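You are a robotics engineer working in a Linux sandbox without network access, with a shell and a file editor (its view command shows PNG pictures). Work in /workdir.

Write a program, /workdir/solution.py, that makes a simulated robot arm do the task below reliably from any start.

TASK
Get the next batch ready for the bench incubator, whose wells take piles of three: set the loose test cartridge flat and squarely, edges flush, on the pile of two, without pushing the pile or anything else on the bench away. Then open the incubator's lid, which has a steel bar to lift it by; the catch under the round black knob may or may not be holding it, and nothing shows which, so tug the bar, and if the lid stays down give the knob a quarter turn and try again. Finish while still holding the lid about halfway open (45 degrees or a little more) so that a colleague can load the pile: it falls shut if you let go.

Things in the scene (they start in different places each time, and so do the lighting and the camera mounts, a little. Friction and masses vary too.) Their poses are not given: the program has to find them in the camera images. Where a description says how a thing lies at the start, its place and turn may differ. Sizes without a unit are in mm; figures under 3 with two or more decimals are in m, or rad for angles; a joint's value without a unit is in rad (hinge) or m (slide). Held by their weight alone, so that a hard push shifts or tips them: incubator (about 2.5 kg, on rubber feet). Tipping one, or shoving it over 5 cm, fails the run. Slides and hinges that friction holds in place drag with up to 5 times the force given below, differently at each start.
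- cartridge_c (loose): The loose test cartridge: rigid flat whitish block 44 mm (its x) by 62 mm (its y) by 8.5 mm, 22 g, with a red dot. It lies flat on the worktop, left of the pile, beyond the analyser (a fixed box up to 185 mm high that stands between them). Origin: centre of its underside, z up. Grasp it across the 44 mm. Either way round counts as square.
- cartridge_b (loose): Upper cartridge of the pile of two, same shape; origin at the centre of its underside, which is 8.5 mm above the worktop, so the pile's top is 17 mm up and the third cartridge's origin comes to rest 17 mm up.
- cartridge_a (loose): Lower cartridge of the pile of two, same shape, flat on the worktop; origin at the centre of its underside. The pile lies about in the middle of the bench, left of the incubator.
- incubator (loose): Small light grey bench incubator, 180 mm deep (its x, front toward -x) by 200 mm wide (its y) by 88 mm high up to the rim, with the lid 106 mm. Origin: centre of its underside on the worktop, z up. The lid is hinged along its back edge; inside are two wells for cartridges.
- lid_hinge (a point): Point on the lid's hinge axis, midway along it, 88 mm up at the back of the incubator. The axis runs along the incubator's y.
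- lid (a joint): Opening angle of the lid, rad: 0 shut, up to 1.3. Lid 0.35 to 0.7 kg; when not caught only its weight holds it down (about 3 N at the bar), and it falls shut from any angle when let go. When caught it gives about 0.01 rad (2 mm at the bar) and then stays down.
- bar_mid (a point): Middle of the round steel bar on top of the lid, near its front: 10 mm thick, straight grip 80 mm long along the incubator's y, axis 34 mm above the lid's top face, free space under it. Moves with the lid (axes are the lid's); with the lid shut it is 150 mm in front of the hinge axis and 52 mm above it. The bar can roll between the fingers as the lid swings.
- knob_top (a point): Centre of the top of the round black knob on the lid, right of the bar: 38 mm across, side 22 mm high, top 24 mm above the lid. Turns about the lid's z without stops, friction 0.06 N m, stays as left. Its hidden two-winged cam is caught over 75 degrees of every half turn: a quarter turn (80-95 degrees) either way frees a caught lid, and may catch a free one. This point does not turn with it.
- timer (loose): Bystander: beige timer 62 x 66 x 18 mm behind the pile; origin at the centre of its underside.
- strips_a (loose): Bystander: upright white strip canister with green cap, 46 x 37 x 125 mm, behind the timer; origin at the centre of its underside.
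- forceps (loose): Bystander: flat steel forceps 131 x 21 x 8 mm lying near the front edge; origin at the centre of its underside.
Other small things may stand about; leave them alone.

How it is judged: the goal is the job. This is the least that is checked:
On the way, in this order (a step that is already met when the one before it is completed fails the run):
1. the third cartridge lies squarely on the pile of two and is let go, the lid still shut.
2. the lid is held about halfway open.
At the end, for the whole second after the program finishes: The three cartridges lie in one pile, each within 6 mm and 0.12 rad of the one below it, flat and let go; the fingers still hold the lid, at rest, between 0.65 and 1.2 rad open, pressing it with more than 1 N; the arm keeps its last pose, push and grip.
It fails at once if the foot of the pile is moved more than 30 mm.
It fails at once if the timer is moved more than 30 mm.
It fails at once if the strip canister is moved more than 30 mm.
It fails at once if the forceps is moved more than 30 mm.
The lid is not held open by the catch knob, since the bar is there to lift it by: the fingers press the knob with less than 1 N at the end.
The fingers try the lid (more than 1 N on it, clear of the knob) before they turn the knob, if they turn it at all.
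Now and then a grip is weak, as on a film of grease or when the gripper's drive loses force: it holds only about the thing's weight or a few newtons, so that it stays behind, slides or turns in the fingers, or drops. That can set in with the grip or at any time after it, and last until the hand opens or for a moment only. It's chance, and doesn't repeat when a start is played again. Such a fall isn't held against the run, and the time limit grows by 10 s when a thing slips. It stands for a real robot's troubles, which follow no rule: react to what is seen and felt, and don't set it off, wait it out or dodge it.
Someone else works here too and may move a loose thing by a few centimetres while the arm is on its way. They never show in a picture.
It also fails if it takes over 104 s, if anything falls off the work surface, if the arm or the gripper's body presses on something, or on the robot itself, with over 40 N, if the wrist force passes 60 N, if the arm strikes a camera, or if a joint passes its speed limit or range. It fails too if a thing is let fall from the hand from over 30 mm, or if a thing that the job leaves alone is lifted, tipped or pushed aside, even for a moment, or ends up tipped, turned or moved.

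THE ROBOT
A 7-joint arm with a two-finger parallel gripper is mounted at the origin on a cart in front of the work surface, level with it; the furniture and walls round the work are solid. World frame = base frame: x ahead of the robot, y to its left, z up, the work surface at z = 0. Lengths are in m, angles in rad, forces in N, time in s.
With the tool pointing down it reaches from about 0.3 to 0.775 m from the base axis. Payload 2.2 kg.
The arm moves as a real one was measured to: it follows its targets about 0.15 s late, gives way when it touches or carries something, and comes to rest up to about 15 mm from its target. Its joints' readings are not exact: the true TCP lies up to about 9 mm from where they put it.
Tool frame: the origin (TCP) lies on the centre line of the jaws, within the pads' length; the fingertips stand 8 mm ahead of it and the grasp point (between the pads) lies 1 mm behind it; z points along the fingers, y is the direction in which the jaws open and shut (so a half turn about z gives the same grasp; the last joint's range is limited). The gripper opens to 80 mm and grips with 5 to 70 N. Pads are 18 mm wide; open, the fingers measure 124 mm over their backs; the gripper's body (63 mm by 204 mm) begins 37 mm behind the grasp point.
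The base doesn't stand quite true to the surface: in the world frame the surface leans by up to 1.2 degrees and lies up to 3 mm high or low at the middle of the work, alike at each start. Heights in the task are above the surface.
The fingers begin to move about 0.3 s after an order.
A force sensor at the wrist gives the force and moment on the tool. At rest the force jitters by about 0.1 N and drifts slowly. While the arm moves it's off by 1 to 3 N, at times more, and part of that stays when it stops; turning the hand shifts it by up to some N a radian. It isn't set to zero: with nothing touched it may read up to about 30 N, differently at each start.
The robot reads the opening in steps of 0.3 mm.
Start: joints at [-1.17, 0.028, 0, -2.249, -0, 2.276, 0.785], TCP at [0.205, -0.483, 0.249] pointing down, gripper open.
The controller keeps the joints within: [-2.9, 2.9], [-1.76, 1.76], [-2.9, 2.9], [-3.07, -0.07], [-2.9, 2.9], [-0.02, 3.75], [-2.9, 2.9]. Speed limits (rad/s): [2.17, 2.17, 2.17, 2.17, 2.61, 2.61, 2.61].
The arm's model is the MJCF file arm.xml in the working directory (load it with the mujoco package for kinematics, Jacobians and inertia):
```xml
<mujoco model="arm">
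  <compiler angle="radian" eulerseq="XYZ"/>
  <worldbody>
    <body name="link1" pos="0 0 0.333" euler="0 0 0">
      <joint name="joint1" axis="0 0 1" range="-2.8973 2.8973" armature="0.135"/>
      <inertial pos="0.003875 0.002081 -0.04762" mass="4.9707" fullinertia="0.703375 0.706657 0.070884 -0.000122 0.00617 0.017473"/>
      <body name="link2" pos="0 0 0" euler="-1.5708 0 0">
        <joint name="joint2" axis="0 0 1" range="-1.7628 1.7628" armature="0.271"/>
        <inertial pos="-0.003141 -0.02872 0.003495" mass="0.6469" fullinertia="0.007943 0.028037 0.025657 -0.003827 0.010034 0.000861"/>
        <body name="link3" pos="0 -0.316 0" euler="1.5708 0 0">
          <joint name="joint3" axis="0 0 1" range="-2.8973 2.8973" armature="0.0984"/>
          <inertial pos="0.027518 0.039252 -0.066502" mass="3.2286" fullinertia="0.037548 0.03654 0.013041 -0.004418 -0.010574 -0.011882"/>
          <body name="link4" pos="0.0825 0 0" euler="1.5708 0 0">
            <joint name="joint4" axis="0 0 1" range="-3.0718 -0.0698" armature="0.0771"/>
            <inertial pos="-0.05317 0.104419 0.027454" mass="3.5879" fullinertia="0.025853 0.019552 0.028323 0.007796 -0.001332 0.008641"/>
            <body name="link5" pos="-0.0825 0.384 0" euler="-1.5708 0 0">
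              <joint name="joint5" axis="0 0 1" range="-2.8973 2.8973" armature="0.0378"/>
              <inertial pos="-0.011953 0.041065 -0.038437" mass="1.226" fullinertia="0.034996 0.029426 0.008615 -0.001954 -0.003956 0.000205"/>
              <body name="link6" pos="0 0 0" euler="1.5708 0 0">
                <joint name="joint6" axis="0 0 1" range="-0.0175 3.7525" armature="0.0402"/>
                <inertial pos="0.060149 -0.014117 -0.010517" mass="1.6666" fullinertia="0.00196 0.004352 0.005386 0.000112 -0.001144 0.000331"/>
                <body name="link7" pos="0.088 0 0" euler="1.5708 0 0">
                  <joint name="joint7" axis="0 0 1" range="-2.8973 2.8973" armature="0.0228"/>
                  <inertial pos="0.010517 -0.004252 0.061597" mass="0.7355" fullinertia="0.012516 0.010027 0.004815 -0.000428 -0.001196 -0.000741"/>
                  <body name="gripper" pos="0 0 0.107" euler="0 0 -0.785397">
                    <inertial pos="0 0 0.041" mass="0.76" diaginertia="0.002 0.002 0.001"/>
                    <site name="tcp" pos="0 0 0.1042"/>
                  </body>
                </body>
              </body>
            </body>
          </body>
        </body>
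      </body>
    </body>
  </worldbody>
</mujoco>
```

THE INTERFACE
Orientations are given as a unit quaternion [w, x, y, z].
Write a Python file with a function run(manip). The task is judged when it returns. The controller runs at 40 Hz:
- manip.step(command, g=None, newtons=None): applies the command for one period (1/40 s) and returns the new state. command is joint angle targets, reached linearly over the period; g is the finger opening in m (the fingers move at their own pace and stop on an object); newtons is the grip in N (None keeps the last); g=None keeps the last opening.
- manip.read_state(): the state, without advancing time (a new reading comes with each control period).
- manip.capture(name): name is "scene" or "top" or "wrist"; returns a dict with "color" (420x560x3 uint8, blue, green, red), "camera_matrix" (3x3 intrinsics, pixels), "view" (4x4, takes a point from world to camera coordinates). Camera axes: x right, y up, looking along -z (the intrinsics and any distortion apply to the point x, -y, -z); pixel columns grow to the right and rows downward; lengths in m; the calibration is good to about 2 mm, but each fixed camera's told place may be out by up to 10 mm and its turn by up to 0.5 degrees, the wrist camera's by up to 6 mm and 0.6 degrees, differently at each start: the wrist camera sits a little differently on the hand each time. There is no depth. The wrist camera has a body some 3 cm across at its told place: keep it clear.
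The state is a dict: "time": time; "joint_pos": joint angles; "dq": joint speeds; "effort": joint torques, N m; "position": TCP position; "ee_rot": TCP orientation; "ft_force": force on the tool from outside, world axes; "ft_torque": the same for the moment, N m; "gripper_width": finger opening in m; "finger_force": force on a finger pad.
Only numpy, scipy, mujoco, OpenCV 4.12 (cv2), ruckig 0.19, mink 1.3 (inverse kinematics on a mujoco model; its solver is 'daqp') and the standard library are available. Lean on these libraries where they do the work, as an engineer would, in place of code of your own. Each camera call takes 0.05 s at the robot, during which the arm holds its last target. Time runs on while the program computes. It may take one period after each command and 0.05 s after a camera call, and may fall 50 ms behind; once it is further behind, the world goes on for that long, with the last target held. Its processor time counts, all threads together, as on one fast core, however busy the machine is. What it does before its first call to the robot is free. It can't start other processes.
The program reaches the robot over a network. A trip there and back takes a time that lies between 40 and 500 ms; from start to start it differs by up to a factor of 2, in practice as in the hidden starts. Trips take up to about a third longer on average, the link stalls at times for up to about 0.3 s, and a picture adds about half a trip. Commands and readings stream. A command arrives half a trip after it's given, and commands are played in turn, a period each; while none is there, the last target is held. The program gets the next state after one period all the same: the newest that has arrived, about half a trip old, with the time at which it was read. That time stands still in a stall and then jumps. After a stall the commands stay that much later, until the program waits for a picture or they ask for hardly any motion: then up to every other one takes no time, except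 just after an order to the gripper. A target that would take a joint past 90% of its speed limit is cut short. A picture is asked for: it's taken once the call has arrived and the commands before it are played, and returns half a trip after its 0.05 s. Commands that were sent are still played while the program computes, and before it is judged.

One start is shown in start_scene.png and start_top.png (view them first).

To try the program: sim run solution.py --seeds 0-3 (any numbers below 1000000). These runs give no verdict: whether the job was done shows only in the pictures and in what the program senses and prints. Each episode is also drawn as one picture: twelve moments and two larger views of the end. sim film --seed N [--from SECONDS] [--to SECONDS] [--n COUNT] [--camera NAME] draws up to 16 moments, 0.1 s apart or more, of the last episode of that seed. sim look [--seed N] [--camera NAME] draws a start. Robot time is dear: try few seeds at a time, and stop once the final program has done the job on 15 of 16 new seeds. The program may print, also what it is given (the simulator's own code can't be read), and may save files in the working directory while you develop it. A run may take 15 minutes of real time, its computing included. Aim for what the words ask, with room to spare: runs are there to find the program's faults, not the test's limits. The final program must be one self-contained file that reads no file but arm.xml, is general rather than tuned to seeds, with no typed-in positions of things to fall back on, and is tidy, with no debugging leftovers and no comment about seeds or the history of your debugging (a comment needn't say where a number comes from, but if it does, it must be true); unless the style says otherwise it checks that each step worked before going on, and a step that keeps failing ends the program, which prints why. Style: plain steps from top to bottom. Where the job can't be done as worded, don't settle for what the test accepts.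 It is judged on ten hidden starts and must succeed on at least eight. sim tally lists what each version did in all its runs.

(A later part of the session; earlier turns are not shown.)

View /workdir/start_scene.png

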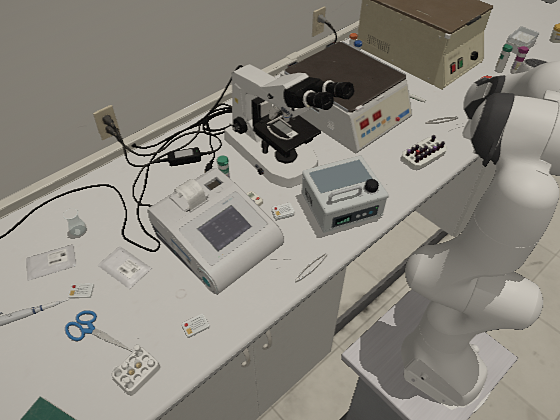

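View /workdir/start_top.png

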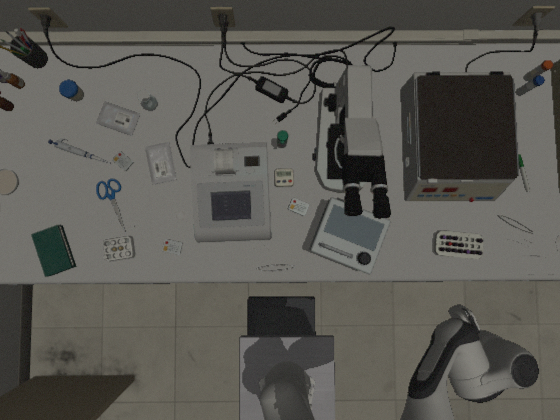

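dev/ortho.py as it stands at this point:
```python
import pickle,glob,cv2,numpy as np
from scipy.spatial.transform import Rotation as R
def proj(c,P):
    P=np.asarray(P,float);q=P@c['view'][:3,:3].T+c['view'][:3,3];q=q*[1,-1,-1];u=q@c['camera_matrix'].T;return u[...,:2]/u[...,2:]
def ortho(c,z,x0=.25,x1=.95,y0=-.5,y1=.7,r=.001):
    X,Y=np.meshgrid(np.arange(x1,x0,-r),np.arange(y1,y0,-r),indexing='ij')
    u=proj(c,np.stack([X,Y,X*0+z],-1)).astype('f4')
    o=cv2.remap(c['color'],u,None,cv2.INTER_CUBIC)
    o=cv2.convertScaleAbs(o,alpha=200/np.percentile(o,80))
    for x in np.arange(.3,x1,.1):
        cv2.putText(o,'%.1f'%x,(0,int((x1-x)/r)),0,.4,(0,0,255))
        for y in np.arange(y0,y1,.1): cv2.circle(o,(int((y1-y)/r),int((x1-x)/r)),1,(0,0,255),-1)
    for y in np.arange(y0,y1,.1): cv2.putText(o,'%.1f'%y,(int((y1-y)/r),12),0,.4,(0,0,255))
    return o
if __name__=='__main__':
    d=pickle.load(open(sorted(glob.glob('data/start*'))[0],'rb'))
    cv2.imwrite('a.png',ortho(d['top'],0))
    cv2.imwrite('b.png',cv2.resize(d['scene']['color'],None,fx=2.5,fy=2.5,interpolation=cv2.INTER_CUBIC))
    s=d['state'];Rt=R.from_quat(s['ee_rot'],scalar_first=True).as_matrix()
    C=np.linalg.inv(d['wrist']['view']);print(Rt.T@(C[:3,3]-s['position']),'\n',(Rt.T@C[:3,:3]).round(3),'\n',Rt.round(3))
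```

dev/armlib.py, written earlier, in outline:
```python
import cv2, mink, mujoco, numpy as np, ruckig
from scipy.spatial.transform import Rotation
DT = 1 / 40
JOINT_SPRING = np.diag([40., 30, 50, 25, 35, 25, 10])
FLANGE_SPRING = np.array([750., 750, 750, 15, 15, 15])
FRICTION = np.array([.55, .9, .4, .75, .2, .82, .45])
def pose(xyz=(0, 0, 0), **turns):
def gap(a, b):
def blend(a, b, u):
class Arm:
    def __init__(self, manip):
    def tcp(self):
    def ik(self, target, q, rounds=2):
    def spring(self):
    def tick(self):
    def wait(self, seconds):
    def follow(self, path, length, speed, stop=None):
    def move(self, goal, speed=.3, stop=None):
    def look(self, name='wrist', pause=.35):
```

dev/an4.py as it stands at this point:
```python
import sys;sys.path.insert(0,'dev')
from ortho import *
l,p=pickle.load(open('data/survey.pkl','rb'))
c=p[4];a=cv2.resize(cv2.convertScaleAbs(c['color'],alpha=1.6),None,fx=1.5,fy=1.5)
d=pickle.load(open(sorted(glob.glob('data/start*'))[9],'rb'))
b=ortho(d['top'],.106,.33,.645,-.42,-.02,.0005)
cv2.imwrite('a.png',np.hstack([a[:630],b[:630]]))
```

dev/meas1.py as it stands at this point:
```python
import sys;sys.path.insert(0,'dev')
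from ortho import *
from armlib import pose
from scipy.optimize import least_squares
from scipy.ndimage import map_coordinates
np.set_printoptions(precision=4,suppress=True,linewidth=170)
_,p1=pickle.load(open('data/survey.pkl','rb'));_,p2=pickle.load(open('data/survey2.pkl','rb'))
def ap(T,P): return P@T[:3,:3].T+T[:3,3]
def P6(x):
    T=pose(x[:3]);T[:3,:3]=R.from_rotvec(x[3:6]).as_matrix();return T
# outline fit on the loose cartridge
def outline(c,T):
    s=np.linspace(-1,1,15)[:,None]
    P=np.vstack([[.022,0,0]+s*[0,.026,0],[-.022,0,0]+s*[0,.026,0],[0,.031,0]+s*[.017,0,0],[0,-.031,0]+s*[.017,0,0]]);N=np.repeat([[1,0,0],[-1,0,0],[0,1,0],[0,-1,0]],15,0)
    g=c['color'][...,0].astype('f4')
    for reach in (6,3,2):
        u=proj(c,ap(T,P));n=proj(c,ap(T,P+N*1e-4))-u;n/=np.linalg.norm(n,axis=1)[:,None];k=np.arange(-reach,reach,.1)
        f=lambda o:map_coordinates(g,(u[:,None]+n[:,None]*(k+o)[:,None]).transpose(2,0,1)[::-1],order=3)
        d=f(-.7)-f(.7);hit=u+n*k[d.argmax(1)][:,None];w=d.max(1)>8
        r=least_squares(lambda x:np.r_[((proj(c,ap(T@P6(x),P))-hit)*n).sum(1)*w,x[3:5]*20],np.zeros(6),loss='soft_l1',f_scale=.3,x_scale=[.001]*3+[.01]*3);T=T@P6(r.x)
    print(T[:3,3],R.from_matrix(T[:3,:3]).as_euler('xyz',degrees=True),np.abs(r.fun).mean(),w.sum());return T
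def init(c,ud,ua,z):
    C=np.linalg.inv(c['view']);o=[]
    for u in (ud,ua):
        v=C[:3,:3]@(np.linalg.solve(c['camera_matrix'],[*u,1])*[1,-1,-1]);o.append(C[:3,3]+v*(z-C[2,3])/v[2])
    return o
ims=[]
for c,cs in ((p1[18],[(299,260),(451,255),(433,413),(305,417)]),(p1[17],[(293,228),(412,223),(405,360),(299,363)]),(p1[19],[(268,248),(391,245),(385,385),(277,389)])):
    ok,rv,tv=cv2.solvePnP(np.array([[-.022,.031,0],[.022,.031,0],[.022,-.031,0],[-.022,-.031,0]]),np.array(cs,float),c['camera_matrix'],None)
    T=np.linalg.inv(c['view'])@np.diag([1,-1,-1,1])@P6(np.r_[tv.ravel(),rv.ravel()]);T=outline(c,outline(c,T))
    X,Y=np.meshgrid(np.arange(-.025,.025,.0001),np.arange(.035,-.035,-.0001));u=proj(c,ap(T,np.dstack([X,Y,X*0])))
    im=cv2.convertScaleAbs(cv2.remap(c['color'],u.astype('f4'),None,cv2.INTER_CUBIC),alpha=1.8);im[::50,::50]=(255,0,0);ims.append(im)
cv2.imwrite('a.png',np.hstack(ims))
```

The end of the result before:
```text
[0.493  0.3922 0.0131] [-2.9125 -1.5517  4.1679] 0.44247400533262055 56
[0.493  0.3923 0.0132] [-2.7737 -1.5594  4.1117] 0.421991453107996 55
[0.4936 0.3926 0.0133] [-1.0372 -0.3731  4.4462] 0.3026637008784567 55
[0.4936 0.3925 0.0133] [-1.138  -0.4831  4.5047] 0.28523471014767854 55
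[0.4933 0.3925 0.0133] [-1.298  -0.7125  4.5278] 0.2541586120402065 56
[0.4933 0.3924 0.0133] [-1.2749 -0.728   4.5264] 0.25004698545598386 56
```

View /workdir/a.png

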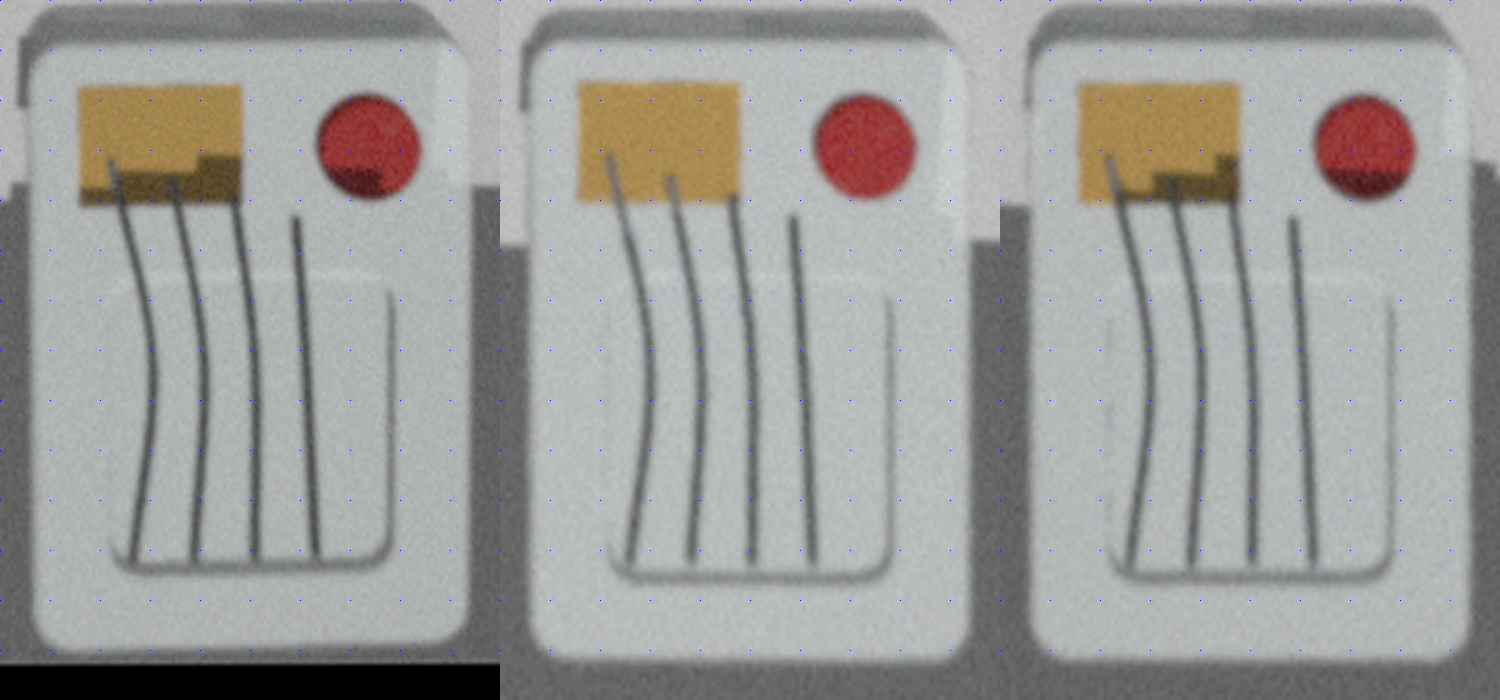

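```bash
cd /workdir; cat > dev/meas2.py <<'E'
import sys;sys.path.insert(0,'dev')
from ortho import *
from armlib import pose
from scipy.optimize import least_squares
from scipy.ndimage import map_coordinates
np.set_printoptions(precision=4,suppress=True,linewidth=170)
_,p1=pickle.load(open('data/survey.pkl','rb'));_,p2=pickle.load(open('data/survey2.pkl','rb'))
def ap(T,P): return P@T[:3,:3].T+T[:3,3]
def P6(x):
    T=pose(x[:3]);T[:3,:3]=R.from_rotvec(x[3:6]).as_matrix();return T
def tcp(s):
    T=pose(s['position']);T[:3,:3]=R.from_quat(s['ee_rot'],scalar_first=True).as_matrix();return T
M0=np.linalg.inv(p2[14]['view']@tcp(p2[14]['state']));print(M0)
K=p2[14]['camera_matrix']
def pj(V,P,k1=0,fs=0):
    q=ap(V,P)*[1,-1,-1];x=q[:,:2]/q[:,2:];x=x*(1+k1*(x**2).sum(1,keepdims=True));return x*K[0,0]*(1+fs)+K[:2,2]
def trace(g,V,P,N,line,reach,k1=0):
    u=pj(V,P,k1);n=pj(V,P+N*1e-3,k1)-u;sc=np.linalg.norm(n,axis=1);n/=sc[:,None];k=np.linspace(-1,1,81)[None]*reach*sc[:,None]
    f=lambda o:map_coordinates(g,(u[:,None]+n[:,None]*(k+o)[...,None]).transpose(2,0,1)[::-1],order=1)
    d=np.where(line[:,None],(f(1.5)+f(-1.5))/2-f(0),f(.8)-f(-.8));i=d.argmax(1);w=np.clip(d-.6*d.max(1,keepdims=True),0,None)*(abs(k-k[np.arange(len(i)),i][:,None])<2)+1e-9
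    return u+n*((k*w).sum(1)/w.sum(1))[:,None],n,(d.max(1)>4)&(u[:,1]<415)&(u[:,1]>4)&(u[:,0]<555)&(u[:,0]>4)
def marks(m):
    a=np.linspace(0,2*np.pi,16,endpoint=False);c=np.c_[np.cos(a),np.sin(a)];s=np.linspace(.15,.85,6)[:,None]
    P=[m[:2]+c*m[2]];N=[c];L=[0]*16;x0,x1,y0,y1=m[3:7]
    for p,q,n in (((x0,y0),(x0,y1),(-1,0)),((x1,y0+2),(x1,y1),(1,0)),((x0,y1),(x1,y1),(0,1)),((x0,y0),(x1,y0),(0,-1))):
        P.append(p+s*(np.array(q)-p));N.append(s*0+n);L+=[0]*6
    ys=np.array([12,6,0,-6,-12,-18.])
    for i in range(4): P.append(np.c_[m[7+6*i:13+6*i],ys]);N.append(s*0+[1,0]);L+=[1]*6
    P=np.vstack(P);P=np.c_[P,np.r_[[m[31]]*16,[m[32]]*24,[m[33]]*24]];N=np.vstack(N);N=np.c_[N,np.zeros(len(N))]
    O=np.vstack([[22,0,0]+(2*s-1)*[0,34,0],[-22,0,0]+(2*s-1)*[0,34,0],[0,31,0]+(2*s-1)*[22,0,0],[0,-31,0]+(2*s-1)*[22,0,0]])
    ON=np.repeat([[1,0,0],[-1,0,0],[0,1,0],[0,-1,0]],6,0);O=O-ON*m[34]
    return np.vstack([P,O])/1000,np.vstack([N,-ON]),np.array(L+[0]*24,bool)
m0=np.array([11.5,20.3,5.1,-17.1,-1,14.8,26.8, -12.3,-11,-10,-10,-10.6,-11.5, -6.8,-5.8,-5,-4.9,-5.2,-5.7, -1.3,-.5,0,.2,.2,.2, 4.4,4.8,5.2,5.5,5.8,6.1,0,0,0,0])
def first(c,z):
    b,g,r=cv2.split(cv2.GaussianBlur(c['color'].astype('f4'),(0,0),3));s=b+g+r+30;o=[]
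    C=np.linalg.inv(c['view'])
    for ch in ((2*r-2*g-abs(g-b))/s,(2*(g-b)-abs(r-g)*.5)/s):
        ch[:,:150]=0;ch[:,480:]=0;n,l,st,ce=cv2.connectedComponentsWithStats((ch>.55*ch.max()).astype('u1'));u=ce[1+st[1:,4].argmax()]
        v=C[:3,:3]@(np.linalg.solve(K,[*u,1])*[1,-1,-1]);o.append(C[:3,3]+v*(z-C[2,3])/v[2])
    d=o[0]-o[1];T=pose(o[0],z=np.degrees(np.arctan2(d[1],d[0]))+1.5);return T@pose([-.0115,-.0203,0])
pics=[p2[i] for i in range(7,16)]+[p1[i] for i in (7,8,13,17,18,19)];Ts=[];obs=[]
P,N,L=marks(m0)
for j,c in enumerate(pics):
    T=first(c,.022 if j<11 else .013);g=cv2.GaussianBlur(c['color'][...,0].astype('f4'),(0,0),.6)
    for reach,n_ in ((3.5,40),(2.5,64),(1.5,64),(1.2,88)):
        hit,n,w=trace(g,c['view']@T,P,N,L,reach);w[n_:]=0
        r=least_squares(lambda x:np.r_[((pj(c['view']@T@P6(x),P)-hit)*n).sum(1)*w,x[3:5]*30],np.zeros(6),loss='soft_l1',f_scale=.3,x_scale=[.001]*3+[.01]*3);T=T@P6(r.x)
    Ts.append(T);obs.append((hit,n,w));print(j,T[:3,3],R.from_matrix(T[:3,:3]).as_euler('xyz',degrees=True),np.abs(r.fun).mean().round(2),w.sum())
grp=[0]*9+[1,1,2,2,2,2];base=[Ts[7],Ts[10],Ts[12]]
def res(x,free=0):
    M=M0@P6(x[:6]/1000);P,_,_=marks(m0+x[26:]);o=[]
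    for j,c in enumerate(pics):
        V=np.linalg.inv(M)@M0@c['view']@base[grp[j]]@P6(x[8+6*grp[j]:14+6*grp[j]]/1000);hit,n,w=obs[j];o.append(((pj(V,P,x[6]/1000*free,x[7]/1000*free)-hit)*n).sum(1)*w)
    return np.r_[np.concatenate(o),x[26:]*.1,x[6:8]*1e-4]
for free in (0,1):
    r=least_squares(res,np.zeros(26+len(m0)),loss='soft_l1',f_scale=.2,args=(free,),x_scale='jac');x=r.x
    print('cost',r.cost,np.median(abs(r.fun)),'mount',x[:6],'k1,fs',x[6:8]/1000,'\n',(m0+x[26:]).round(2));M=M0@P6(x[:6]/1000);print(M)
    for k in range(3): T=base[k]@P6(x[8+6*k:14+6*k]/1000);print(T[:3,3],R.from_matrix(T[:3,:3]).as_euler('xyz',degrees=True))
    pickle.dump((M0,M,x,m0+x[26:]),open('data/he%d.pkl'%free,'wb'))
E
python3 dev/meas2.py
```

```text
[[-0.0001  0.9411  0.3381  0.0731]
 [ 1.      0.0003 -0.0005 -0.0232]
 [-0.0006  0.3381 -0.9411 -0.0848]
 [ 0.      0.      0.      1.    ]]
0 [0.4329 0.011  0.0214] [-0.5053 -2.4423  0.6734] 0.36 88
1 [0.4322 0.0071 0.0234] [-1.0386 -0.6292  0.4603] 0.35 88
2 [0.4299 0.0042 0.023 ] [-2.0651 -0.0897 -0.0617] 0.19 88
3 [0.4258 0.0034 0.0217] [-2.8221 -0.6211  0.2708] 0.28 88
4 [0.4228 0.0063 0.0223] [-3.4143 -0.4922  1.0132] 0.37 87
5 [0.4246 0.0092 0.0265] [-3.7762 -2.9591  1.1753] 0.45 88
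6 [0.4256 0.0121 0.0241] [-0.6878 -5.5359 -0.0818] 0.41 88
7 [0.4296 0.0052 0.0234] [-1.5375 -0.3582 -0.1097] 0.19 88
8 [0.4297 0.0052 0.0233] [-1.5896 -0.4221 -0.0355] 0.22 88
9 [0.4293 0.0037 0.0221] [-1.7335  1.5413 -0.1535] 0.29 88
10 [0.4291 0.0052 0.0232] [-1.7751  0.9181 -0.0234] 0.3 88
11 [0.4941 0.3916 0.0111] [-2.0197  1.2291  4.4885] 0.27 88
12 [0.4936 0.3924 0.0131] [-1.2941 -0.5037  4.5086] 0.19 87
13 [0.493  0.3928 0.0137] [-1.6873 -0.4756  4.4295] 0.25 82
14 [0.4933 0.3922 0.0131] [-1.3437 -0.709   4.5844] 0.19 88
cost 47.472255168139334 0.1933455042380383 mount [-1.6004 -2.5432  4.858  23.0587  2.7537 15.3154] k1,fs [-0.  0.] 
 [ 11.09  20.63   4.93 -16.66  -0.93  14.78  26.51 -12.07 -10.74  -9.94 -10.   -10.68 -11.55  -6.82  -5.69  -4.95  -4.9   -5.27  -5.74  -1.41  -0.6    0.01   0.19   0.14
   0.03   4.2    4.59   4.97   5.27   5.55   5.81   1.24   0.55   1.37   0.51]
[[ 0.0135  0.9485  0.3164  0.0723]
 [ 0.9999 -0.015   0.0024 -0.0248]
 [ 0.0071  0.3163 -0.9486 -0.0902]
 [ 0.      0.      0.      1.    ]]
[0.4278 0.0083 0.0282] [-1.0442 -1.3226  0.9446]
[0.4269 0.0079 0.0289] [-0.4267 -0.4066  0.8985]
[0.4914 0.3959 0.0185] [ 0.157  -0.8596  5.5203]
cost 43.66708459540656 0.1811876256233132 mount [-1.2316 -2.7643  2.5399 24.3709  4.6269 13.9569] k1,fs [-0.0477 -0.0101] 
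 [ 11.08  20.6    4.93 -16.62  -0.93  14.81  26.49 -12.05 -10.73  -9.95 -10.   -10.69 -11.57  -6.81  -5.69  -4.96  -4.92  -5.28  -5.76  -1.43  -0.62  -0.01   0.17   0.12
   0.02   4.18   4.57   4.95   5.25   5.54   5.81   1.05   0.41   1.13   0.53]
[[ 0.0116  0.949   0.3151  0.0713]
 [ 0.9999 -0.0136  0.0043 -0.0245]
 [ 0.0084  0.315  -0.949  -0.0881]
 [ 0.      0.      0.      1.    ]]
[0.4278 0.0083 0.0285] [-1.29   -1.496   0.9792]
[0.427  0.0077 0.0289] [-0.1508 -0.7823  0.9245]
[0.4914 0.3958 0.0188] [-0.4926 -1.8369  5.6217]
```

```bash
cd /workdir; cat > dev/meas3.py <<'E'
import pickle,cv2,numpy as np
from scipy.ndimage import map_coordinates
from scipy.optimize import least_squares
_,p1=pickle.load(open('data/survey.pkl','rb'));_,p2=pickle.load(open('data/survey2.pkl','rb'))
K=p2[3]['camera_matrix']
def line(c,a,b):
    a,b=np.array(a,float),np.array(b,float);g=cv2.GaussianBlur(c['color'].mean(2),(0,0),1);u=np.linspace(a,b,150);n=(b-a)[::-1]*[1,-1];n/=np.linalg.norm(n);k=np.arange(-7,7,.1)
    f=lambda o:map_coordinates(g,(u[:,None]+n*(k+o)[:,None]).transpose(2,0,1)[::-1],order=3)
    h=u+n*k[abs(f(1)-f(-1)).argmax(1)][:,None]
    def res(x):
        q=cv2.undistortPoints(h[:,None],K,np.array([x[0],0,0,0]),P=K)[:,0];return (q-a)@n-x[1]-x[2]*np.linspace(0,1,150)
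    r=least_squares(res,[0,0,0.],loss='cauchy',f_scale=.3);print(r.x.round(3),np.median(abs(r.fun)).round(2),np.median(abs(res([0,*r.x[1:]])-np.median(res([0,*r.x[1:]])))).round(2))
line(p2[7],(5,68),(555,58));line(p1[13],(30,5),(92,275));line(p1[6],(196,5),(228,310));line(p1[8],(97,5),(150,330));line(p2[3],(395,45),(533,46));line(p2[3],(536,50),(476,280));line(p1[3],(5,92),(555,275))
E
python3 dev/meas3.py
```

```text
[-0.021  2.343 -0.015] 0.37 0.5
[-1.     0.357  2.254] 0.07 0.07
[-0.167 -7.274 -0.6  ] 0.31 0.15
[ 3.000e-03 -6.940e+00  7.745e+00] 0.16 0.17
[ 0.048 -1.367 -3.43 ] 0.13 0.83
[ 2.000e-03 -1.910e-01  6.839e+00] 0.04 0.05
[ 0.422 -1.529 -1.606] 0.61 1.34
```

```bash
cd /workdir; cat > dev/meas4.py <<'E'
import io,contextlib
with contextlib.redirect_stdout(io.StringIO()): exec(open('dev/meas2.py').read().split('for free in')[0])
def pads(p,w):
    xt,yt,xp,yp,zp,xb,yb,zb=p;P=[];N=[];s=np.linspace(.2,.8,5)[:,None]
    for side in (1,-1):
        for a,b,n in (((xt,0,8),(xt,yt,8),(1,0,0)),((xt,yt,8),(xp,yp,zp),(0,1,0)),((xp-3,yb,zb),(xb,yb,zb),(0,1,0)),((xb,3,zb),(xb,yb,zb),(-1,0,0))):
            a,b=np.array(a,float),np.array(b,float);P.append((a+s*(b-a)+[0,w*500,0])*[1,side,1]);N.append((s*0+n)*[1,side,1])
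    return np.vstack(P)/1000,np.vstack(N)
def tr2(g,V,P,N,reach):
    # normals square to the projected edge
    u=pj(V,P);t=np.repeat(u[4::5]-u[::5],5,0);t/=np.linalg.norm(t,axis=1)[:,None];n=t[:,::-1]*[1,-1];n*=np.sign((n*(pj(V,P+N*1e-3)-u)).sum(1))[:,None]
    k=np.linspace(-1,1,81)[None]*reach+0*u[:,:1]
    f=lambda o:map_coordinates(g,(u[:,None]+n[:,None]*(k+o)[...,None]).transpose(2,0,1)[::-1],order=1)
    d=f(.8)-f(-.8);i=d.argmax(1);w=np.clip(d-.6*d.max(1,keepdims=True),0,None)*(abs(k-k[np.arange(len(i)),i][:,None])<2)+1e-9
    return u+n*((k*w).sum(1)/w.sum(1))[:,None],n,d.max(1)>4
M=pickle.load(open('data/he0.pkl','rb'))[1];M=pose([0,0,.005])@M
uv=np.array([(203.6,315.4),(192.2,349.1),(201,397.9),(512.1,313.4),(546.4,345.1),(528.1,394.4)])
def cres(x):
    xt,yt,xp,yp,zp,xb,yb,zb=x[:8];C=np.array([(xt,yt+40.3,8),(xp,yp+40.3,zp),(xb,yb+40.3,zb)]);C=np.vstack([C*[1,-1,1],C])/1000
    return (pj(np.linalg.inv(pose([0,x[9]/1000,0],z=x[8])@M),C)-uv).ravel()
r=least_squares(cres,[9,8,9,14,-10,-9,12,-10,0,0]);print(r.x,r.fun);pp=r.x[:8];M=pose([0,r.x[9]/1000,0],z=r.x[8])@M
pc=[p1[i] for i in (2,13,14,15,17)]+[p2[i] for i in (1,14,15)];po=[]
for c in pc: po.append(tr2(cv2.GaussianBlur(c['color'].astype('f4').mean(2),(0,0),.7),np.linalg.inv(M),*pads(pp,c['state']['gripper_width']),4))
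def allres(x,touch=3,free=0):
    Mx=M0@P6(x[:6]/1000);o=[res(x[:-8],free)]
    for c,(hit,n,w) in zip(pc,po): o.append(((pj(np.linalg.inv(Mx),pads(x[-8:],c['state']['gripper_width'])[0],x[6]/1000*free,x[7]/1000*free)-hit)*n).sum(1)*w)
    o.append([touch*((base[k]@P6(x[8+6*k:14+6*k]/1000))[2,3]*1000-z) for k,z in ((0,22.6),(2,14.1))]);return np.concatenate(o)
for touch,free in ((0,0),(5,0),(5,1)):
    r=least_squares(allres,np.r_[np.zeros(26+len(m0)),pp],loss='soft_l1',f_scale=.2,x_scale='jac',args=(touch,free));x=r.x;Mx=M0@P6(x[:6]/1000)
    print('cost',r.cost,'mount',x[:8],'\n',Mx,'\npads',x[-8:],np.median(abs(r.fun[-300:])),'\n',(m0+x[26:-8]).round(2))
    for k in range(3): T=base[k]@P6(x[8+6*k:14+6*k]/1000);print(T[:3,3],R.from_matrix(T[:3,:3]).as_euler('xyz',degrees=True))
    if (touch,free)==(5,0): keep=(M0,Mx,x[-8:]);pickle.dump(keep,open('data/he.pkl','wb'))
_,Mx,pp=keep
# all starts: mount from pads plus floor shift
ds=[pickle.load(open(f,'rb')) for f in sorted(glob.glob('data/start*'))]
g0=cv2.cvtColor(ds[0]['wrist']['color'],6).astype('f4');hp=lambda g:cv2.GaussianBlur(g,(0,0),1)/cv2.GaussianBlur(g,(0,0),6)
out=[]
for d in ds:
    g=cv2.cvtColor(d['wrist']['color'],6).astype('f4');r_=cv2.matchTemplate(hp(g)[:280,280:],hp(g0)[25:200,320:520],cv2.TM_CCOEFF_NORMED);_,s,_,loc=cv2.minMaxLoc(r_)
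    T=Mx.copy()
    for reach in (28,12,5,3):
        P,N=pads(pp,.0806);hit,n,w=tr2(np.log(cv2.GaussianBlur(g,(0,0),.7)+10)*60 if reach>5 else cv2.GaussianBlur(g,(0,0),.7),np.linalg.inv(T),P,N,reach)
        r=least_squares(lambda x:((pj(np.linalg.inv(pose(x/1000)@T),P)-hit)*n).sum(1)*w,np.zeros(3),loss='soft_l1',f_scale=.5);T=pose(r.x/1000)@T
    out.append([loc[0]-40,loc[1]-25,*(T-M0)[:3,3]*1000]);print(np.array(out[-1]),round(s,2),np.median(abs(r.fun)).round(2))
print(np.mean(out,0))
E
python3 dev/meas4.py
```

```text
[  4.22    10.7431   3.7866  10.9395  -6.6648 -15.2083  10.1824  -6.2418   1.821   -2.1669] [ 0.0079  0.7127 -0.0025 -0.2584 -0.0036 -0.4441 -0.0078 -0.7045  0.0025  0.255   0.0035  0.4387]
cost 79.51208688177049 mount [-1.5045  4.7743 -3.4875 11.0106  3.9969 -7.5558  0.      0.    ] 
 [[-0.0086  0.9447  0.3277  0.0764]
 [ 1.      0.0079  0.0035 -0.0247]
 [ 0.0007  0.3277 -0.9448 -0.0799]
 [ 0.      0.      0.      1.    ]] 
pads [ 9.7745  9.0617 10.325   8.5578  6.0153 -7.3813  7.7211 -6.6294] 0.2683889686772177 
 [ 11.34  21.09   5.07 -17.18  -1.01  15.1   27.13 -12.45 -11.07 -10.25 -10.28 -10.98 -11.83  -7.04  -5.88  -5.12  -5.05  -5.42  -5.89  -1.46  -0.62  -0.     0.19   0.14
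   0.04   4.31   4.73   5.11   5.42   5.71   5.98   1.34   0.57   1.12  -0.17]
[0.4278 0.0082 0.0156] [-1.7122 -1.2099 -0.4002]
[0.4272 0.0087 0.0161] [-1.8325 -0.2285 -0.566 ]
[0.4911 0.3962 0.0067] [-0.5889 -0.6338  4.1275]
cost 88.3162102084798 mount [-1.3184  1.8018  2.5174 14.2372  4.3968 -8.3475  0.      0.    ] 
 [[-0.0094  0.9458  0.3247  0.0756]
 [ 1.      0.0086  0.0038 -0.0246]
 [ 0.0008  0.3247 -0.9458 -0.0866]
 [ 0.      0.      0.      1.    ]] 
pads [  4.4104  12.6871  48.5168 -17.3441 915.5814  -8.3863   7.8651 -12.6158] 0.354121000583004 
 [ 11.3   21.     5.05 -17.08  -0.99  15.04  27.01 -12.39 -11.02 -10.2  -10.24 -10.94 -11.79  -7.01  -5.85  -5.1   -5.03  -5.4   -5.88  -1.46  -0.62  -0.01   0.18   0.13
   0.03   4.29   4.7    5.08   5.38   5.67   5.93   1.29   0.53   1.14  -0.04]
[0.4277 0.0082 0.0226] [-1.5565 -1.2356 -0.4259]
[0.4274 0.0085 0.0231] [-1.5526 -0.2976 -0.5715]
[0.491  0.3963 0.0139] [-0.227  -0.7164  4.0922]
cost 81.81276844081316 mount [ -1.4591   1.0973   3.046   16.7118   2.9067  -4.051  -17.4527  13.0905] 
 [[-0.0049  0.9466  0.3223  0.0751]
 [ 1.      0.0043  0.0024 -0.0247]
 [ 0.0009  0.3224 -0.9466 -0.0873]
 [ 0.      0.      0.      1.    ]] 
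pads [  4.2262  12.2251  46.4626 -16.6286 898.5821  -7.5281   7.3797 -13.8535] 0.31838370317123 
 [ 11.24  20.84   5.01 -16.92  -0.97  14.92  26.8  -12.28 -10.92 -10.11 -10.15 -10.85 -11.7   -6.94  -5.8   -5.05  -4.98  -5.35  -5.83  -1.44  -0.61   0.     0.18   0.14
   0.04   4.26   4.67   5.05   5.35   5.64   5.9    1.2    0.48   1.08   0.16]
[0.4277 0.0083 0.0226] [-1.5381 -1.3719 -0.1581]
[0.4272 0.0084 0.0235] [-1.1183 -0.6282 -0.2506]
[0.4911 0.3962 0.0139] [-0.2646 -1.2854  4.4615]
[ 0.      0.      2.6849 -1.2972 -1.8996] 1.0 0.23
[ 0.      0.     -1.6654  3.6658  1.7589] 0.89 0.23
[ 5.      1.      4.0357  0.9113 -3.7207] 0.84 1.76
[ 1.      0.     -1.4894  0.817  -0.7197] 0.91 0.23
[ 3.     -2.     -4.9735 -0.318  -5.7115] 0.86 1.06
[ 1.     -1.     -2.3016  0.9268 -7.6246] 0.91 0.08
[ 2.      0.     -0.8313 -1.0155  0.9964] 0.89 0.04
[ 3.      0.     -1.2403  2.935  -1.585 ] 0.89 0.49
[ 5.     -3.     -0.697  -1.2487 -1.5044] 0.85 0.88
[ 4.      1.      0.6412  3.5462 -1.699 ] 0.85 1.88
[-1.      0.      2.6117  4.7079 -5.8758] 0.9 0.33
[ 6.      1.      4.1967 -0.1053 -4.8371] 0.88 1.8
[ 1.     -1.     -2.8209  1.3874  0.269 ] 0.89 0.57
[ 6.     -3.     -0.3279 -1.6698 -0.6425] 0.82 1.46
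[ 2.5714 -0.5    -0.1555  0.9459 -2.3425]
```

```bash
cd /workdir; cat > dev/meas5.py <<'E'
import io,contextlib
with contextlib.redirect_stdout(io.StringIO()): exec(open('dev/meas4.py').read().split('M=pickle')[0])
M0,Mx,_=pickle.load(open('data/he.pkl','rb'))
print(R.from_matrix((np.linalg.inv(M0)@Mx)[:3,:3]).as_rotvec(),R.from_matrix((Mx@np.linalg.inv(M0))[:3,:3]).as_rotvec(degrees=True))
def back(u,z):
    v=Mx[:3,:3]@(np.linalg.solve(K,[*u,1])*[1,-1,-1]);return (Mx[:3,3]+v*(z/1000-Mx[2,3])/v[2])*1000
for n,a,b,zs in (('tipin',(232.4,315.4),(476.6,314.1),(8,6,4)),('tip',(203.6,315.4),(512.1,313.4),(8,6,4)),('peak',(192.2,349.1),(546.4,345.1),(-4,-7,-10)),('bot',(201,397.9),(528.1,394.4),(-4,-7,-10)),('botin',(229,397.2),(499.6,393.9),(-4,-7,-10))):
    for z in zs: print(n,back(a,z),back(b,z))
# lid
V=[np.linalg.inv(Mx)@M0@p2[i]['view'] for i in (2,3,4,5)]
L=pose([.41,-.268,.106+.005],z=-30)@pose([.056,.068,0])
def win(m):
    s=np.linspace(.06,.94,12)[:,None];x0,x1,y0,y1=m;P=[];N=[]
    for p,q,n in (((x0,y0),(x0,y1),(-1,0,0)),((x1,y0),(x1,y1),(1,0,0)),((x0,y1),(x1,y1),(0,1,0)),((x0,y0),(x1,y0),(0,-1,0))): P.append(np.c_[p+s*(np.array(q)-p),s*0]);N.append(s*0+n)
    return np.vstack(P)/1000,np.vstack(N)
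m=np.array([-18,74,-87,87.]);gs=[cv2.GaussianBlur(p2[i]['color'][...,2].astype('f4'),(0,0),.7) for i in (2,3,4,5)]
for reach in (11,6,3,2):
    P,N=win(m);ob=[trace(g,v@L,P,N,np.zeros(48,bool),reach) for g,v in zip(gs,V)]
    def rs(x): return np.concatenate([((pj(v@L@P6(x[:6]/1000),win(m+[-x[6],x[6],-x[7],x[7]])[0])-h)*n).sum(1)*w for v,(h,n,w) in zip(V,ob)])
    r=least_squares(rs,np.zeros(8),loss='soft_l1',f_scale=.3);x=r.x;L=L@P6(x[:6]/1000);m=m+[-x[6],x[6],-x[7],x[7]]
print(m,L[:3,3],R.from_matrix(L[:3,:3]).as_euler('xyz',degrees=True),np.median(abs(r.fun)))
rows=[]
for z in (0,.024,.034):
  row=[]
  for i,v in zip((2,3,4,5),V):
    X,Y=np.meshgrid(np.arange(-.1,0,.00025),np.arange(.11,-.11,-.00025));u=pj(v@L,np.c_[X.ravel(),Y.ravel(),X.ravel()*0+z]).reshape(*X.shape,2)
    im=cv2.convertScaleAbs(cv2.remap(p2[i]['color'],u.astype('f4'),None,cv2.INTER_CUBIC),alpha=1.4);im[::40,::4]=(0,0,255);im[::4,::40]=(0,0,255);row.append(im)
  rows.append(np.hstack(row))
cv2.imwrite('a.png',np.hstack([rows[0][:,400:800],rows[1][:,:1200]]));cv2.imwrite('b.png',rows[2])
E
python3 dev/meas5.py
```

View /workdir/a.png

View /workdir/b.png

```text
[ 0.0142  0.0044 -0.0083] [0.0753 0.816  0.5348]
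tipin [  4.5545 -40.3887   8.    ] [ 4.3496 42.4738  8.    ]
tipin [  6.0572 -40.0539   6.    ] [ 5.8567 41.0558  6.    ]
tipin [  7.5599 -39.7192   4.    ] [ 7.3637 39.6378  4.    ]
tip [  4.6407 -50.1806   8.    ] [ 4.5261 54.4433  8.    ]
tip [  6.1416 -49.6388   6.    ] [ 6.0294 52.7721  6.    ]
tip [  7.6425 -49.0969   4.    ] [ 7.5327 51.1009  4.    ]
peak [  1.2915 -51.4587  -4.    ] [ 1.8679 57.5014 -4.    ]
peak [  3.9918 -50.4813  -7.    ] [ 4.5473 54.5191 -7.    ]
peak [  6.6921 -49.504  -10.    ] [  7.2266  51.5368 -10.    ]
bot [-18.5779 -50.4019  -4.    ] [-17.9796  56.5877  -4.    ]
bot [-15.1555 -49.4629  -7.    ] [-14.579   53.6386  -7.    ]
bot [-11.7332 -48.5239 -10.    ] [-11.1784  50.6896 -10.    ]
botin [-18.3535 -41.1868  -4.    ] [-17.6862  47.2412  -4.    ]
botin [-14.9393 -40.5828  -7.    ] [-14.2962  44.6318  -7.    ]
botin [-11.5251 -39.9787 -10.    ] [-10.9063  42.0223 -10.    ]
[-17.887   73.887  -90.6742  90.6742] [ 0.4905 -0.2469  0.1147] [  0.4228  -2.5428 -29.8279] 0.19618786853129688
```

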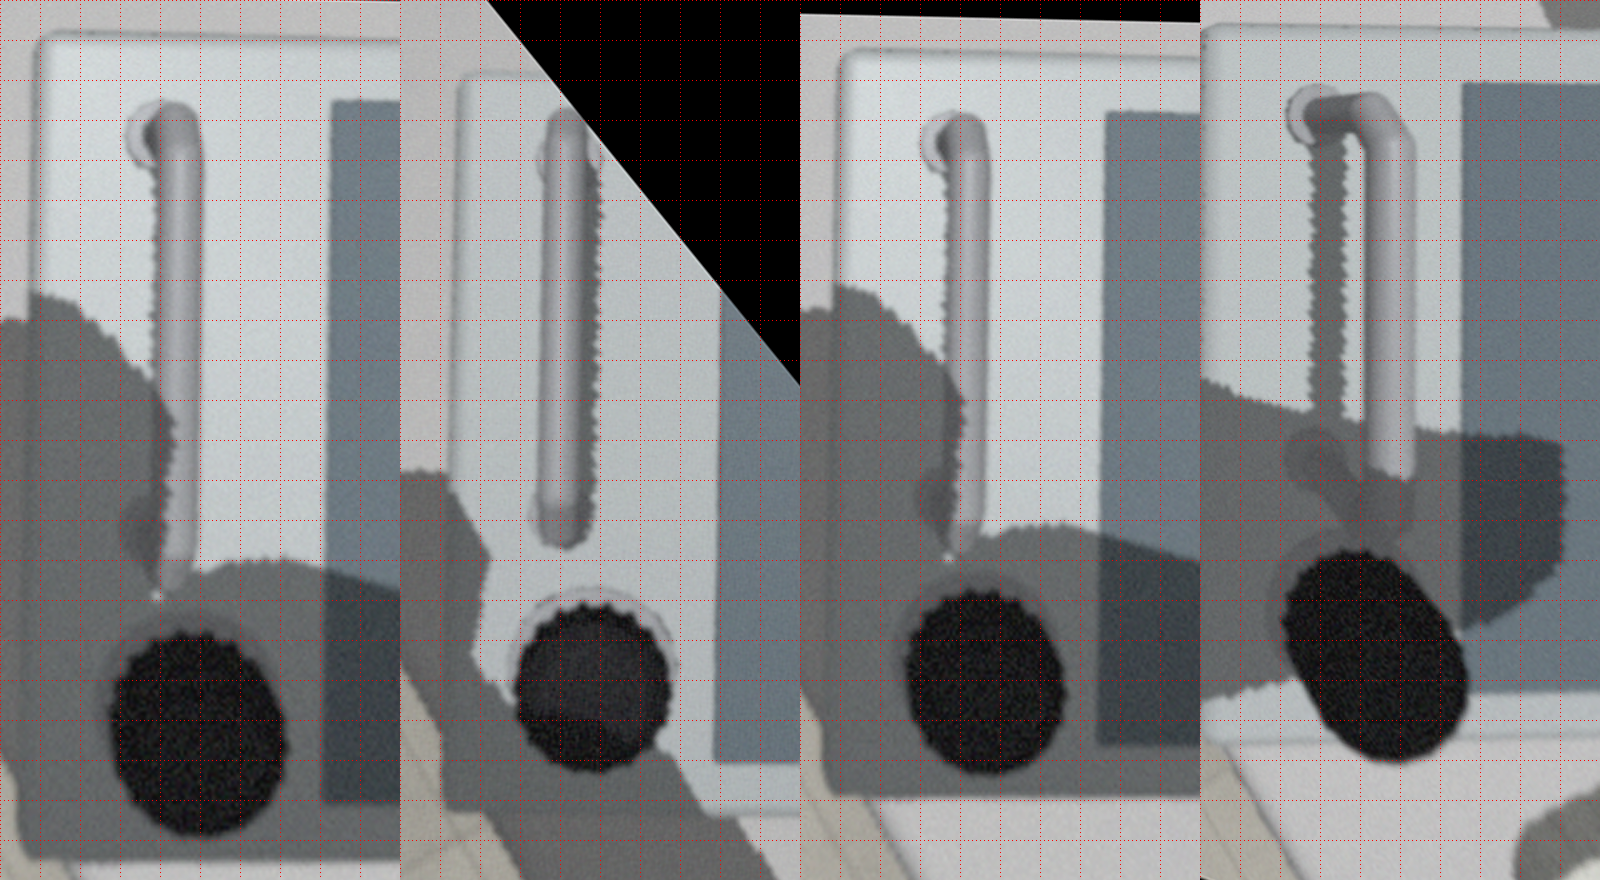

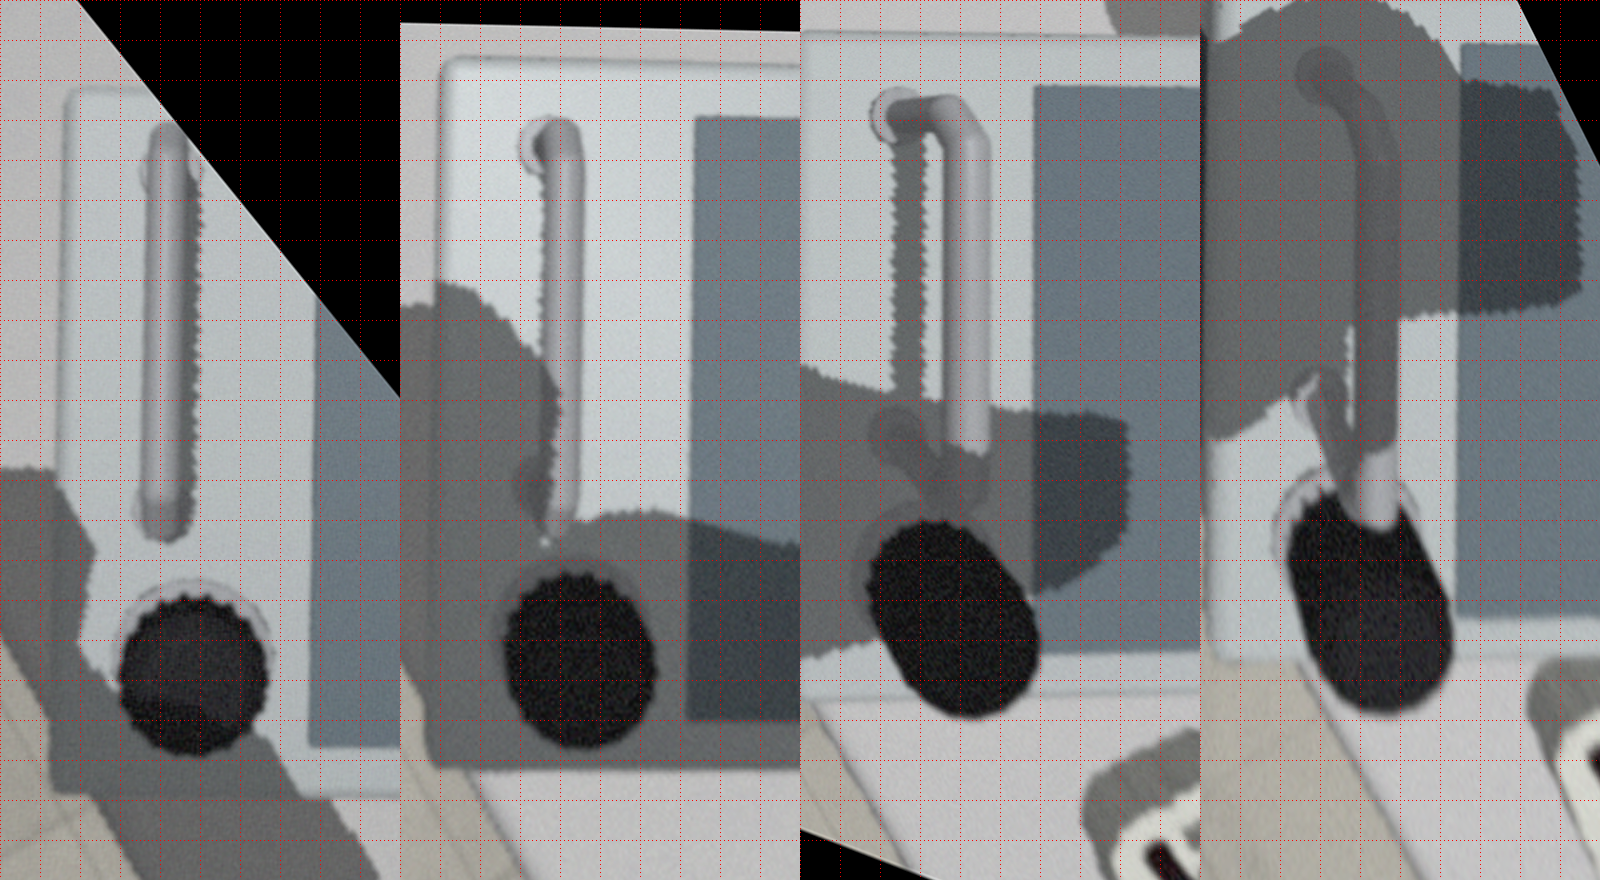

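```bash
cd /workdir; sed -i 's/^m=np.array(\[-18,74,-87,87.\]);/L=pose([.4905,-.2469,.1147],z=-31)@pose([0,-.003,0]);m=np.array([-18,74,-87.5,87.5]);/; s/for reach in (11,6,3,2):/for reach in (6,5,3,2):/' dev/meas5.py; python3 dev/meas5.py | tail -1
```

View /workdir/a.png

View /workdir/b.png

```text
[-17.824  73.824 -90.643  90.643] [ 0.4905 -0.2468  0.1148] [  0.3653  -2.6239 -29.8837] 0.16062874269112037
```

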